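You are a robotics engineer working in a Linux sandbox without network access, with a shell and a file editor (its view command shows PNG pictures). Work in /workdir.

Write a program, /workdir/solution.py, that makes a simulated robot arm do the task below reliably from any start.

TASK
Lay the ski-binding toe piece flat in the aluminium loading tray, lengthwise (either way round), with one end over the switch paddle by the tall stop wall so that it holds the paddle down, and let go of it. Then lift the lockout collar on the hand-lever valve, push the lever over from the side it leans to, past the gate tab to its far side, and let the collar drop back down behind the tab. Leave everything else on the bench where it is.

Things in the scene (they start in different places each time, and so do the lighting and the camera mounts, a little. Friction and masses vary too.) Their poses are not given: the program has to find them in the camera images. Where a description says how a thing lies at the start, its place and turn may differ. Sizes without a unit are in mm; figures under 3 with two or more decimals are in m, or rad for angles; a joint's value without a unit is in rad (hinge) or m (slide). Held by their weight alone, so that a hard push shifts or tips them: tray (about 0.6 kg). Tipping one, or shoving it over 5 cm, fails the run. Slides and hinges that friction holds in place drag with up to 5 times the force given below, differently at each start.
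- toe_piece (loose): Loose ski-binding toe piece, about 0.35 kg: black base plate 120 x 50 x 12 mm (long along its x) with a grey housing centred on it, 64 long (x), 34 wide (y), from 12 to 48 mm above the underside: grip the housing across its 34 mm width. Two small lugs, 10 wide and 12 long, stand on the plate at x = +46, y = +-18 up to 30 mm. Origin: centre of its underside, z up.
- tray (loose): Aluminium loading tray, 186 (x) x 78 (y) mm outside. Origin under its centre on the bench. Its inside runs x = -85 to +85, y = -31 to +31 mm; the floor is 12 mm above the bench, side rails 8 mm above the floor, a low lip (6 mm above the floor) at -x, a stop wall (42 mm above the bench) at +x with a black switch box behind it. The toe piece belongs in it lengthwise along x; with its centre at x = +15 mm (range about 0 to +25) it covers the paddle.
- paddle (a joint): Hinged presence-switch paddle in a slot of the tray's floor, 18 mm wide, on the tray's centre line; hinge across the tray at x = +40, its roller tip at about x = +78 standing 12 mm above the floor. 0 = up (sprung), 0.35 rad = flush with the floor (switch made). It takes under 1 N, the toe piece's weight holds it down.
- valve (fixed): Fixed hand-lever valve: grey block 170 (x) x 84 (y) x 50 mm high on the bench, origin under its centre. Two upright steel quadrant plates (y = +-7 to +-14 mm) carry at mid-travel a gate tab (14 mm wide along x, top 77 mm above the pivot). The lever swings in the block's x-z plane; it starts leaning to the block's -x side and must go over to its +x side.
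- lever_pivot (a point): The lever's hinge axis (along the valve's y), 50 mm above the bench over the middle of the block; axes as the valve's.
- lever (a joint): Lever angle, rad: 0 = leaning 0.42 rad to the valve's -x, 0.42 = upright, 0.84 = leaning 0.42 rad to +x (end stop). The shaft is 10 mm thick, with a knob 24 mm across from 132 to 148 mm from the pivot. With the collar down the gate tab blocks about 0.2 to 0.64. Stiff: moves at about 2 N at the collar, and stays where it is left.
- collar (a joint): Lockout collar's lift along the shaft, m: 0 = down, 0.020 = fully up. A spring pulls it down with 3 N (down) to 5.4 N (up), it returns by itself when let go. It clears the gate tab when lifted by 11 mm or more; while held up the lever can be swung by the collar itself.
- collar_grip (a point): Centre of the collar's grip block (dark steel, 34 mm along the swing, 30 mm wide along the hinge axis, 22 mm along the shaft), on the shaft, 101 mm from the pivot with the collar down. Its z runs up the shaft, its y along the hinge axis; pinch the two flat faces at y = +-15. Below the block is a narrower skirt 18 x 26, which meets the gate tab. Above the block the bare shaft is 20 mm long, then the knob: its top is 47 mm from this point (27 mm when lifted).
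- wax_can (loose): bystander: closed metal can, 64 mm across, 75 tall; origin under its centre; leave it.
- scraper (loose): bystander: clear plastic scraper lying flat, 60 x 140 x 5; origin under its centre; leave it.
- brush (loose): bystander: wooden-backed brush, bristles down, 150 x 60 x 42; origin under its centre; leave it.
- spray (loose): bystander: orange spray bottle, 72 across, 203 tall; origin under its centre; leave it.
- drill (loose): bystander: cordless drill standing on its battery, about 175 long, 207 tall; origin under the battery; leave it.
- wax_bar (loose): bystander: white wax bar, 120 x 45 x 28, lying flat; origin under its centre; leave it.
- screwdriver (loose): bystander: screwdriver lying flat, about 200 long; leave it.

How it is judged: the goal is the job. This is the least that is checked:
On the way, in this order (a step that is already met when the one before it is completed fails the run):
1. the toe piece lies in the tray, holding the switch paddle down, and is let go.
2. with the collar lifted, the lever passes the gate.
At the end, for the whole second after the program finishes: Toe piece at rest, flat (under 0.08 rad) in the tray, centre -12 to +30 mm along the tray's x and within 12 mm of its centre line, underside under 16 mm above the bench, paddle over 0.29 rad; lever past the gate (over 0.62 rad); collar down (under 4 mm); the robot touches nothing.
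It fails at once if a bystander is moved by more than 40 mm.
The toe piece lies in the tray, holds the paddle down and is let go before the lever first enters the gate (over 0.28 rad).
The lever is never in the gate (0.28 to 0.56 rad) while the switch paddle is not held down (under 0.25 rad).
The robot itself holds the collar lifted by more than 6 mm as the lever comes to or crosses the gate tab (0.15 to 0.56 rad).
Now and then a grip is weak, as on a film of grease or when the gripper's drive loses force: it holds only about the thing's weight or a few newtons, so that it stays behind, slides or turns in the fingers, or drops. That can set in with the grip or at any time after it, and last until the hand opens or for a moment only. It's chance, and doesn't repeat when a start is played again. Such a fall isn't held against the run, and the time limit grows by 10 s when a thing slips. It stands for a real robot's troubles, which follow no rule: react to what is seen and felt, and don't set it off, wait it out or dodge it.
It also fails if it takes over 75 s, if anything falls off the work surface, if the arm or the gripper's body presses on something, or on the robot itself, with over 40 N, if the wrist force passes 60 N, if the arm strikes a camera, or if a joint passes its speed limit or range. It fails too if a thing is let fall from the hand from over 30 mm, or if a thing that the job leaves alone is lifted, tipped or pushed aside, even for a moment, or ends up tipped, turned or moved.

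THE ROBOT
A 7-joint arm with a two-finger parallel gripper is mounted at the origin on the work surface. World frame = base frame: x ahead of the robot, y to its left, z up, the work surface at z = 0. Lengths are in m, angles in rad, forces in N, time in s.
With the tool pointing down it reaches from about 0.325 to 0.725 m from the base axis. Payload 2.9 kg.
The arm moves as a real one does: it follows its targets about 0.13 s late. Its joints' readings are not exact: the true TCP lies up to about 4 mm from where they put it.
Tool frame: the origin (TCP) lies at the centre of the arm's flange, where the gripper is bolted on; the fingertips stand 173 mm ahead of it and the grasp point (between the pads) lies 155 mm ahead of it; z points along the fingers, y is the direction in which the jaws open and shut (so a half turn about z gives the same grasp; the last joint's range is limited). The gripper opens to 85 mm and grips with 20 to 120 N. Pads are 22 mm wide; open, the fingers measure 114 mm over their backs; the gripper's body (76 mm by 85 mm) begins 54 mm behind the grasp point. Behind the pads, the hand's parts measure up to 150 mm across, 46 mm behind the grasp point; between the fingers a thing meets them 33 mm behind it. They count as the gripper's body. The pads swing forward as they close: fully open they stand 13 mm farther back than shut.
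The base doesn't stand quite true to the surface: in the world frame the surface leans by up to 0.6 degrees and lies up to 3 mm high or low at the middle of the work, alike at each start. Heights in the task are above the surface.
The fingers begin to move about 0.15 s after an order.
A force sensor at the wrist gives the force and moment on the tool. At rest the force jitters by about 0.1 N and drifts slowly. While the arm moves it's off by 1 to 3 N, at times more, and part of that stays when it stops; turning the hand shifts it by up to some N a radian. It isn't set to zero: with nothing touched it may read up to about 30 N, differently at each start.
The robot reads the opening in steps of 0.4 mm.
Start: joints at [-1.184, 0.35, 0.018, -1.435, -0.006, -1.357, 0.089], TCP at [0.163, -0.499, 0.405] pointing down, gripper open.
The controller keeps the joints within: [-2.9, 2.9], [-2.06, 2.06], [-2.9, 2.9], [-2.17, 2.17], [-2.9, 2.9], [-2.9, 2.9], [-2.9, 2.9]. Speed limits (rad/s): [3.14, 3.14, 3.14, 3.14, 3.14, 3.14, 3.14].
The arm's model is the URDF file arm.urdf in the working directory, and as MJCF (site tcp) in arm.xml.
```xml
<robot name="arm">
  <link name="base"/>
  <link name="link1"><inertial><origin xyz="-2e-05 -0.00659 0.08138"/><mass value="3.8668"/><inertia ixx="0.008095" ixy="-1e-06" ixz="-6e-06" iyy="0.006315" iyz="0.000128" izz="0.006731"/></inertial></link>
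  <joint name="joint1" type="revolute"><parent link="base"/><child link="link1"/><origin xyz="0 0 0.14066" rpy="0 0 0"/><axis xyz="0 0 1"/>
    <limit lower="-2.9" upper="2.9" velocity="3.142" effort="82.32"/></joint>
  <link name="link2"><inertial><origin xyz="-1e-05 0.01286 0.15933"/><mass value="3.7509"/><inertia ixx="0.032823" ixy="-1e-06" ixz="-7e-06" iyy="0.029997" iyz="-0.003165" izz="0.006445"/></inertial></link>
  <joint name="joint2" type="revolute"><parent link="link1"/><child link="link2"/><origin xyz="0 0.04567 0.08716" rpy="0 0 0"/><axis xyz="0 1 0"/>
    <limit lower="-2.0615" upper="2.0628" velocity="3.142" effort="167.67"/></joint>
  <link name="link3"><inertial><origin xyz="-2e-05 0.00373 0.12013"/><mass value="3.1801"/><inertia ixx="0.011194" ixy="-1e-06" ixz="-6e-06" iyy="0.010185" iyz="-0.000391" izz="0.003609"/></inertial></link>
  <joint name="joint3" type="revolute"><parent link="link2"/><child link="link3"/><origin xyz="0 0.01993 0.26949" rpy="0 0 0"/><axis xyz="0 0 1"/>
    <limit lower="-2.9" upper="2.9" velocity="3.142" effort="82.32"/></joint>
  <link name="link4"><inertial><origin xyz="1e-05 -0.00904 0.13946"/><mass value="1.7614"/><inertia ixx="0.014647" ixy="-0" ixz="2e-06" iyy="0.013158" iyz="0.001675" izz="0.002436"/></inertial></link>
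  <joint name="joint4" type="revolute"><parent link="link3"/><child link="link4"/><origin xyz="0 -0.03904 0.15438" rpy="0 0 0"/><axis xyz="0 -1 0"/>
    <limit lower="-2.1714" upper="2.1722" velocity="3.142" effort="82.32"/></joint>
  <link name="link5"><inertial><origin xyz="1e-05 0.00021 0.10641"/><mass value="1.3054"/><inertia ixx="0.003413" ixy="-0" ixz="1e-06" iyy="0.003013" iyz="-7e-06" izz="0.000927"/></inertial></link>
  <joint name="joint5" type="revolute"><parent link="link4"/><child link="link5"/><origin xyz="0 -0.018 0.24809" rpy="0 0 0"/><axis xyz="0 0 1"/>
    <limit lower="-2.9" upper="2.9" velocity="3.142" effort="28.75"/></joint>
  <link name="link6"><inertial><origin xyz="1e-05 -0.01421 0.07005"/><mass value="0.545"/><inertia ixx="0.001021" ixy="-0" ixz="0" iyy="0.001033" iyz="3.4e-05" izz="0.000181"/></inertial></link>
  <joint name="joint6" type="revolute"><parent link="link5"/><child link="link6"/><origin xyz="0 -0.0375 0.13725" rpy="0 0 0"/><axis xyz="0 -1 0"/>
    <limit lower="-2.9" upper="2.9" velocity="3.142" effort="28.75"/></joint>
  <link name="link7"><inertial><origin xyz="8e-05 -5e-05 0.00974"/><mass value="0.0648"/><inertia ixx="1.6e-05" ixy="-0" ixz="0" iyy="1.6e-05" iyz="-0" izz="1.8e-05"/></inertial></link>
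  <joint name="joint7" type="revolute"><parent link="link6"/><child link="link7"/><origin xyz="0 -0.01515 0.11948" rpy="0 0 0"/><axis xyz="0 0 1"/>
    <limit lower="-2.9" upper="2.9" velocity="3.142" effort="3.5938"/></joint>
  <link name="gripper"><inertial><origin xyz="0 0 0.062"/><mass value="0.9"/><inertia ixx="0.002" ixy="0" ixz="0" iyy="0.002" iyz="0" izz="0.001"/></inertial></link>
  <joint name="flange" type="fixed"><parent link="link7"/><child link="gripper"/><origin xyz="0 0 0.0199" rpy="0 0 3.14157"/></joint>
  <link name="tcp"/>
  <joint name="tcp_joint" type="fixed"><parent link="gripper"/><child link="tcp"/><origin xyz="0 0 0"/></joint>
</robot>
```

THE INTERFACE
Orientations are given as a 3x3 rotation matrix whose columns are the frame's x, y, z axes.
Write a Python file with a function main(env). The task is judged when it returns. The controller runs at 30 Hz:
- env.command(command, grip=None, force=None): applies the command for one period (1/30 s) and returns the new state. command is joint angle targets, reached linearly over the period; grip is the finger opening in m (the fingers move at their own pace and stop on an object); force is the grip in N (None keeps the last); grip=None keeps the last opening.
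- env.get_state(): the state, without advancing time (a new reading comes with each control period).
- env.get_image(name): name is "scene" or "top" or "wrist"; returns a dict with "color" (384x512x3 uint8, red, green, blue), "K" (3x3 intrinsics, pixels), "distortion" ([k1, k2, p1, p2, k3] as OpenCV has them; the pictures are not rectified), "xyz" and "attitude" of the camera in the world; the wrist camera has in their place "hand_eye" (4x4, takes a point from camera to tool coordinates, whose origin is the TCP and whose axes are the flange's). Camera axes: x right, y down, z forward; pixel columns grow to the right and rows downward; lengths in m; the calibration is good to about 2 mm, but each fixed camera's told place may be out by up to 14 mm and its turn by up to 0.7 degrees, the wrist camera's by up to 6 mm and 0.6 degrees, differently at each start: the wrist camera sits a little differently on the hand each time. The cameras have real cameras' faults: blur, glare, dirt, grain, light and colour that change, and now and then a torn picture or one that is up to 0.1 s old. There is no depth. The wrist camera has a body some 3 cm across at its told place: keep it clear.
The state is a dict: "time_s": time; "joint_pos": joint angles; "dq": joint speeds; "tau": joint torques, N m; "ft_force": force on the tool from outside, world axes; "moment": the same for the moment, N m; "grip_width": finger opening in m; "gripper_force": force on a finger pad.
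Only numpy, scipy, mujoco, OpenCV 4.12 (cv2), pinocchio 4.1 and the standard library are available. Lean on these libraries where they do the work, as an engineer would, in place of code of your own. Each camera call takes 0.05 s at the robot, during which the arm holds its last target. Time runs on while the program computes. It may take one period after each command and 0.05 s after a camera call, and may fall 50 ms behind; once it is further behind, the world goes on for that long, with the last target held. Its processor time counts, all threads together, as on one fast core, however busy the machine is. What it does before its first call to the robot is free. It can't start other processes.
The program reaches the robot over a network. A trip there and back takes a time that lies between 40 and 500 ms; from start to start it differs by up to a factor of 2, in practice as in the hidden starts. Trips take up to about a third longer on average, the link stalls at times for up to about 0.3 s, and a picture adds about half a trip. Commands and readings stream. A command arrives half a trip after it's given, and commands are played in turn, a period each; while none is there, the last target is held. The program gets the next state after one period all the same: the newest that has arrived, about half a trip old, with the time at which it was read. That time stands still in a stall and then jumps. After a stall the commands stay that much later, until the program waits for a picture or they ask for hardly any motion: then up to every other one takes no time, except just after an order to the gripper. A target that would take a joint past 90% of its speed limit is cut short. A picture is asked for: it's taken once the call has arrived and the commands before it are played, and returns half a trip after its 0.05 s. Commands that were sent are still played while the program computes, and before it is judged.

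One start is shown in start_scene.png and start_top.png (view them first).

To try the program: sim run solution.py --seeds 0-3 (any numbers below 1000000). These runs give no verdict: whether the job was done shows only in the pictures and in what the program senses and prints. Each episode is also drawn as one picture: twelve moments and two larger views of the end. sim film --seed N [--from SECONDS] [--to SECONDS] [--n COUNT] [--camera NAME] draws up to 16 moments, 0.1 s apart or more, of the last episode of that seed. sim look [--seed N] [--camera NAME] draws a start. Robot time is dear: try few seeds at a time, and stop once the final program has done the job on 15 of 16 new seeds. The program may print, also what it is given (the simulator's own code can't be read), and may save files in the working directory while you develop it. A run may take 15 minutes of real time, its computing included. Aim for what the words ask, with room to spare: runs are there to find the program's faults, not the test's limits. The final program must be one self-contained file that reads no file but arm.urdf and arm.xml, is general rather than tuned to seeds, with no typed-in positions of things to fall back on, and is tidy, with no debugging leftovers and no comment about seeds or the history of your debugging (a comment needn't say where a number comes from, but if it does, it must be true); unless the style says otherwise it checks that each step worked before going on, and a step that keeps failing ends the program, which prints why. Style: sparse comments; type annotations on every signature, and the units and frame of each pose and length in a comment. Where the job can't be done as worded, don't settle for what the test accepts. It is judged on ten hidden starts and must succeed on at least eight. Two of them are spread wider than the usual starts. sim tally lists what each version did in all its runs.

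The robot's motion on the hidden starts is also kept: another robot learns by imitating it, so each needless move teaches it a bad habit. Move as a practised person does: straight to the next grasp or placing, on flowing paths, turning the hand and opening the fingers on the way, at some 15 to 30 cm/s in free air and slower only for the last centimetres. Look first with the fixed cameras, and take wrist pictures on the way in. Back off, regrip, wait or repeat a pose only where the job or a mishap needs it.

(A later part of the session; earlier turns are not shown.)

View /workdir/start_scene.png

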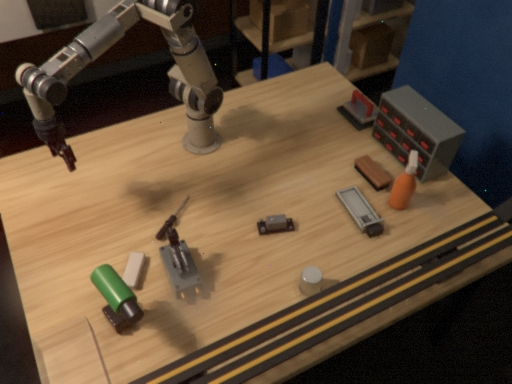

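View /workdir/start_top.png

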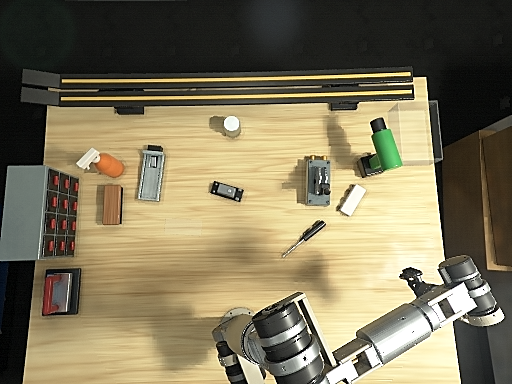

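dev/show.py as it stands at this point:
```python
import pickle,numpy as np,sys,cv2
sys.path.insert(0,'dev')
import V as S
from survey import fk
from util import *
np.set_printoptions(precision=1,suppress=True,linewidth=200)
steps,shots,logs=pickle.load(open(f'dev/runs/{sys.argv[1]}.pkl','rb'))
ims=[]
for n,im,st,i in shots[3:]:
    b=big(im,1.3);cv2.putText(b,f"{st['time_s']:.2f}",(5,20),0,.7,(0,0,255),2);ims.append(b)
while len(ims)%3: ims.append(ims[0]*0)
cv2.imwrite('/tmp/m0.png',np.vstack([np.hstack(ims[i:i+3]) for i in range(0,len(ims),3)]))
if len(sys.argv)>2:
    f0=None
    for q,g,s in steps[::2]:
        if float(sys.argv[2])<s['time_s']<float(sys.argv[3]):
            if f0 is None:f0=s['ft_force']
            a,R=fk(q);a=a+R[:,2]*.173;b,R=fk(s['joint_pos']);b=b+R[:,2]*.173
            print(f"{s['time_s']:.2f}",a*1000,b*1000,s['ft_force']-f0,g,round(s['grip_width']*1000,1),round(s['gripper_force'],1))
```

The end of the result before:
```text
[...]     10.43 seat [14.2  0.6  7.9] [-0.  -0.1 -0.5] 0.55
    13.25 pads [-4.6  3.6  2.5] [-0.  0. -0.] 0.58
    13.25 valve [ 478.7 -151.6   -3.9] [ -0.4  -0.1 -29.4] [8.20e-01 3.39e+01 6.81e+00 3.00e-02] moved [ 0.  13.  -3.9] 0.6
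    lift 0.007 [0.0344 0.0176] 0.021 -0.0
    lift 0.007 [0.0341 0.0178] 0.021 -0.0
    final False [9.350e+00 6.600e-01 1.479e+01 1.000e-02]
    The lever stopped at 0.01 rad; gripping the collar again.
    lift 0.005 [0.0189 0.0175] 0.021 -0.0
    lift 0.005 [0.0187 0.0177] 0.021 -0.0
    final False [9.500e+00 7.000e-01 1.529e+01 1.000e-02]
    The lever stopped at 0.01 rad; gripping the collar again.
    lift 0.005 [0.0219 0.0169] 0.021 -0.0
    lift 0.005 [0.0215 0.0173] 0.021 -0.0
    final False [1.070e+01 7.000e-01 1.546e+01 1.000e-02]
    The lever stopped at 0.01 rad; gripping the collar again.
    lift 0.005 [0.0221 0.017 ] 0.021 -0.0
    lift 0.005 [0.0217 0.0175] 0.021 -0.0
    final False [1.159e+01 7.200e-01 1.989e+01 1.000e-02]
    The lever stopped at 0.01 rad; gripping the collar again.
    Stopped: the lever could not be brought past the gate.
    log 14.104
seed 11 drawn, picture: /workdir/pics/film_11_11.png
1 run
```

```bash
cd /workdir; python dev/show.py 14.104 14.5 18.5; python dev/show.py 14.104 9.4 10.4; cp /tmp/m0.png /tmp/m1.png; python dev/show.py 5.136 5.2 7.5
```

View /tmp/m1.png

```text
14.53 [ 447.5 -132.8  134.7] [ 447.7 -132.7  135.5] [0. 0. 0.] 0.0 51.9 0.0
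14.59 [ 447.5 -132.8  134.7] [ 447.8 -132.4  135.1] [ 0.   0.1 -0. ] 0.0 51.9 0.0
14.66 [ 447.5 -132.8  134.7] [ 447.7 -132.4  135. ] [-0.  -0.  -0.1] 0.0 51.9 0.0
14.72 [ 447.5 -132.8  134.7] [ 447.7 -132.3  134.9] [-0.1  0.2  0. ] 0.0 47.1 0.0
14.80 [ 447.5 -132.8  134.7] [ 447.3 -133.5  135.1] [-3.1 -1.9  1.9] 0.0 36.4 1.1
14.86 [ 447.5 -132.8  134.7] [ 446.1 -136.5  135.4] [-2.3  0.9  5.3] 0.0 29.7 27.5
14.92 [ 447.5 -132.8  134.7] [ 446.1 -136.5  135.3] [-1.4 -1.   6.9] 0.0 29.7 27.8
14.99 [ 447.4 -132.7  135.1] [ 446.1 -136.5  135.4] [-3.  -0.8  5. ] None 29.7 27.5
15.07 [ 446.7 -132.3  137. ] [ 446.  -136.5  135.4] [-0.2  0.1  5.2] None 29.7 27.5
15.11 [ 445.3 -131.5  141. ] [ 446.1 -136.5  135.4] [-0.5 -1.1  5.3] None 29.7 27.6
15.11 [ 443.5 -130.4  145.8] [ 446.1 -136.5  135.4] [-0.5 -1.1  5.3] None 29.7 27.6
15.11 [ 441.9 -129.5  150.3] [ 446.1 -136.5  135.4] [-0.5 -1.1  5.3] None 29.7 27.6
15.32 [ 440.9 -128.9  153.2] [ 446.  -136.5  135.5] [ 0.8 -2.  -1.2] None 29.7 26.8
15.39 [ 440.6 -128.7  154.1] [ 445.9 -136.4  135.9] [ 3.  -3.  -3.8] None 29.7 26.5
15.46 [ 440.6 -128.7  154.1] [ 444.9 -135.8  138.7] [ 3.7 -3.9 -3.6] None 29.7 26.4
15.53 [ 440.6 -128.7  154.1] [ 443.4 -134.9  142.8] [ 4.6 -3.3 -3.6] None 29.7 26.4
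15.59 [ 440.6 -128.7  154.1] [ 442.  -134.1  146.6] [ 5.8 -3.9 -3.2] None 29.7 26.4
15.99 [ 440.3 -131.6  152.2] [ 440.1 -133.   151.3] [ 6.7 -4.5 -3.5] None 29.7 26.3
16.04 [ 440.1 -133.   151.3] [ 440.1 -133.   151.3] [ 6.7 -4.3 -3.5] 0.052 29.7 26.3
16.12 [ 440.1 -133.   151.3] [ 440.1 -133.   151.3] [ 6.3 -3.9 -3.2] 0.052 29.7 26.4
16.19 [ 440.1 -133.   151.3] [ 440.1 -133.1  151.1] [ 5.8 -3.7 -3.3] 0.052 29.7 26.4
16.26 [ 440.1 -133.   151.3] [ 439.6 -132.6  151. ] [-0.1 -2.8  1.7] 0.052 30.9 0.0
16.32 [ 440.1 -133.   151.3] [ 439.4 -129.8  150.6] [0.8 2.2 0.3] 0.052 40.4 0.0
16.39 [ 440.1 -133.   151.5] [ 439.6 -128.4  150.6] [ 0.1  0.8 -0.5] None 50.3 0.0
16.46 [ 440.1 -133.   153. ] [ 439.8 -127.7  150.6] [-0.2  0.3 -0.1] None 51.9 0.0
16.52 [ 440.1 -133.   157.1] [ 439.8 -127.5  150.6] [ 0.1  0.2 -0.1] None 51.9 0.0
16.59 [ 440.1 -133.   164.6] [ 439.9 -128.6  151. ] [ 0.2  0.1 -0.8] None 51.9 0.0
16.66 [ 440.1 -133.   175.3] [ 439.7 -130.1  152.6] [-0.2  0.5 -0.9] None 51.9 0.0
16.73 [ 440. -133.  188.] [ 439.2 -131.7  157.3] [-0.8  0.5 -1. ] None 51.9 0.0
16.79 [ 440.  -133.   200.8] [ 439.  -133.8  165.8] [-0.7 -0.1 -1. ] None 51.9 0.0
16.86 [ 440.1 -133.   212.1] [ 438.8 -135.5  176.8] [-0.1 -0.1  0.2] None 51.9 0.0
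16.93 [ 440.1 -133.   220.5] [ 439.3 -135.   189. ] [ 0.2  0.9 -0.3] None 51.9 0.0
16.98 [ 440.1 -133.   225.5] [ 439.6 -134.7  199.6] [-0.  -0.1 -0.5] None 51.9 0.0
17.06 [ 440.1 -133.   227.5] [ 439.9 -134.7  211.4] [-0.2 -0.6 -0.1] None 51.9 0.0
17.12 [ 440.1 -133.   228. ] [ 439.9 -134.8  219. ] [ 0.  -0.1  0.1] None 51.9 0.0
17.19 [ 440.1 -133.   228. ] [ 439.9 -134.7  223.6] [-0.1 -0.1  0.1] None 51.9 0.0
17.26 [ 440.1 -133.   228. ] [ 439.7 -134.6  225.9] [-0.4  0.2 -0.2] None 51.9 0.0
17.46 [ 440.1 -133.   227.8] [ 439.3 -135.   227.4] [-0.3 -0.3 -0.6] 0.052 51.9 0.0
17.53 [ 440.4 -133.   226.3] [ 439.5 -134.5  227.6] [ 0.2  0.3 -0.4] 0.052 51.9 0.0
17.59 [ 441.1 -132.8  222.3] [ 439.6 -134.1  227.6] [ 0.1  0.2 -0.3] 0.052 51.9 0.0
17.63 [ 442.3 -132.6  215. ] [ 439.7 -133.8  227.6] [ 0.2 -0.  -0.4] 0.052 51.9 0.0
17.63 [ 443.7 -132.4  205.1] [ 439.7 -133.8  227.6] [ 0.2 -0.  -0.4] 0.052 51.9 0.0
17.63 [ 445.  -132.2  193.9] [ 439.7 -133.8  227.6] [ 0.2 -0.  -0.4] 0.052 51.9 0.0
17.63 [ 445.7 -132.1  182.9] [ 439.7 -133.8  227.6] [ 0.2 -0.  -0.4] 0.052 51.9 0.0
17.92 [ 446.  -132.   172.6] [ 443.1 -132.9  222.7] [-0.4  0.2  0.2] 0.052 51.9 0.0
17.99 [ 446.1 -132.   162.9] [ 442.9 -132.9  221.1] [-0.3 -0.   0.9] 0.052 51.9 0.0
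18.06 [ 446.1 -132.   154.2] [ 443.5 -132.9  216. ] [-0.6 -0.1  0.4] 0.052 51.9 0.0
18.12 [ 446.1 -132.   147. ] [ 444.4 -132.5  206.9] [-0.8 -0.2  0.1] 0.052 51.9 0.0
18.19 [ 446.1 -132.   141.6] [ 445.2 -132.2  196.4] [-0.2 -0.2 -0.2] 0.052 51.9 0.0
18.26 [ 446.1 -132.   137.9] [ 445.9 -132.   185.7] [ 0.2  0.6 -0.8] 0.052 51.9 0.0
18.32 [ 446.1 -132.   135.7] [ 446.3 -131.8  175.4] [-0.1  0.4 -0.3] 0.052 51.9 0.0
18.39 [ 446.1 -132.   134.6] [ 446.4 -131.7  165.6] [ 0.  -0.  -0.3] 0.052 51.9 0.0
18.46 [ 446.1 -132.   134.2] [ 446.4 -131.6  156.9] [-0.6  0.1 -1.3] 0.052 51.9 0.0
9.42 [511.5 277.7  38.7] [512.1 276.7  47. ] [0. 0. 0.] None 33.3 51.7
9.48 [511.5 277.7  36.4] [511.6 277.9  43.7] [-0.1  0.2 -0.3] None 33.3 51.7
9.54 [511.5 277.7  34.1] [511.2 278.5  41.3] [-0.2  0.1  0. ] None 33.3 51.7
9.61 [511.5 277.7  32. ] [511.2 278.8  38.9] [-0.2  0.1  0.8] None 33.3 51.7
9.68 [511.5 277.7  30.4] [511.3 278.7  36.3] [ 0.2 -0.1  0.7] None 33.3 51.7
9.75 [511.5 277.7  29.3] [511.3 278.5  34. ] [-0.3  0.4  0.9] None 33.3 51.7
9.82 [511.5 277.7  28.8] [511.4 278.4  32. ] [ 0.1 -0.1  0.9] None 33.3 51.7
9.88 [511.5 277.7  28.7] [511.4 278.2  30.5] [-0.4 -0.1  1.1] None 33.3 51.7
9.95 [511.5 277.7  28.7] [511.4 278.1  29.6] [-0.2 -0.1  2.1] None 33.3 51.7
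10.02 [511.5 277.7  28.7] [511.5 278.   29.5] [-0.2 -0.   3.8] 0.052 33.3 51.9
10.07 [511.5 277.7  28.7] [511.5 278.   29.4] [-0.4  0.2  4.2] 0.052 33.3 52.0
10.15 [511.5 277.7  28.7] [511.5 278.   29.4] [-0.4  0.2  4.9] 0.052 33.3 52.1
10.22 [511.5 277.7  28.7] [511.5 278.   29.3] [-0.4 -0.2  3.2] 0.052 34.8 0.0
10.28 [511.5 277.7  28.7] [511.3 277.9  28.9] [-0.3  0.1  3.7] 0.052 44.0 0.0
5.22 [515.3  78.   40.7] [518.   78.7  79.5] [0. 0. 0.] None 60.2 0.0
5.28 [515.3  78.1  33.1] [517.8  78.4  64.9] [-0.6  0.2 -0.8] None 60.2 0.0
5.35 [515.3  78.1  27.1] [517.8  78.   52.6] [-0.1 -0.1 -1.2] None 60.2 0.0
5.42 [515.3  78.1  22.8] [517.7  77.9  42.7] [ 0.   0.8 -0.5] None 60.2 0.0
5.48 [515.3  78.1  20.3] [517.6  77.9  34.8] [-0.2  0.7 -0.7] None 60.2 0.0
5.55 [515.3  78.1  19.1] [517.1  77.7  28.5] [-0.4  0.8 -0.5] None 60.2 0.0
5.62 [515.3  78.1  18.7] [516.6  77.7  24.1] [-0.3  0.6 -0.5] None 60.2 0.0
5.67 [515.3  78.1  18.6] [516.3  77.4  21.7] [-0.1  0.5 -0.5] None 60.2 0.0
5.74 [515.3  78.1  18.6] [516.2  77.1  20.1] [-0.2  0.6 -0.1] 0.0 60.2 0.0
5.81 [515.3  78.1  18.6] [516.1  77.1  19.5] [-0.2  0.7 -0. ] 0.0 60.2 0.0
5.87 [515.3  78.1  18.6] [516.   77.   19.2] [-0.   0.8  0. ] 0.0 60.2 0.0
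5.94 [515.3  78.1  18.6] [515.9  77.2  19. ] [-0.3  0.8 -0.3] 0.0 56.6 0.0
6.01 [515.3  78.1  18.6] [515.7  77.4  18.9] [-0.1  0.7  0. ] 0.0 46.7 0.0
6.08 [515.3  78.1  18.6] [515.6  77.6  18.9] [-0.2  0.7 -0.1] 0.0 36.8 0.0
6.14 [515.3  78.1  18.6] [515.8  78.1  19.1] [ 0.5 -0.1  6.7] 0.0 33.3 52.9
6.21 [515.3  78.1  18.6] [515.8  78.1  19.1] [0.6 1.2 5.5] None 33.3 52.9
6.28 [515.3  78.1  19. ] [515.8  78.   19.1] [0.4 1.2 2.6] None 33.3 52.4
6.35 [515.3  78.1  20.5] [515.8  78.   19.1] [0.4 0.7 5. ] None 33.3 52.6
6.41 [515.3  78.1  24.7] [515.8  78.1  19.1] [0.2 0.8 4.4] None 33.3 52.6
6.48 [515.3  78.   33.1] [515.8  78.1  19.1] [0.3 1.  4.3] None 33.3 52.6
6.54 [515.3  77.8  45.7] [515.7  78.1  19.1] [2.3 1.7 2.6] None 33.3 52.5
6.62 [515.4  76.5  61.6] [511.   76.9  21. ] [ 0.2  0.5 -4.4] None 33.3 51.5
6.67 [515.8  72.8  78.2] [508.7  75.7  27.6] [-1.5  0.3 -5.4] None 33.3 51.5
6.74 [516.4  65.2  92.9] [509.7  75.9  40.1] [-1.2  0.  -4.3] None 33.3 51.5
6.82 [517.4  53.4 103.9] [510.9  76.2  57.3] [ 0.1  0.2 -3.7] None 33.3 51.5
6.88 [518.7  37.9 110.6] [511.7  75.9  73. ] [-0.9  4.2 -3.5] None 33.3 51.5
6.95 [520.2  20.4 113.7] [513.5  67.7  87. ] [-0.6  1.4 -2.4] None 33.3 51.5
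7.02 [521.8   2.  114.8] [514.8  55.8  97.4] [-0.7  2.3 -2.2] None 33.3 51.5
7.07 [523.4 -16.6 115. ] [515.9  44.9 102.8] [-1.   1.8 -2.3] None 33.3 51.5
7.15 [524.9 -35.2 115. ] [517.8  23.6 107.6] [-0.8  0.6 -2.5] None 33.3 51.5
7.21 [526.5 -53.8 115. ] [519.1   7.9 109. ] [-0.1  0.3 -4.1] None 33.3 51.6
7.28 [528.1 -72.4 115. ] [520.9 -10.6 111.2] [ 0.7  1.3 -2.6] None 33.3 51.6
7.34 [529.7 -91.  115. ] [523.2 -29.  113.3] [ 0.5  1.2 -2.8] None 33.3 51.6
7.42 [ 531.3 -109.6  115. ] [525.2 -49.8 113.9] [-0.6  0.7 -3.9] None 33.3 51.5
7.47 [ 532.9 -128.2  115. ] [526.7 -66.  114.1] [-0.1  1.2 -4.1] None 33.3 51.5
```

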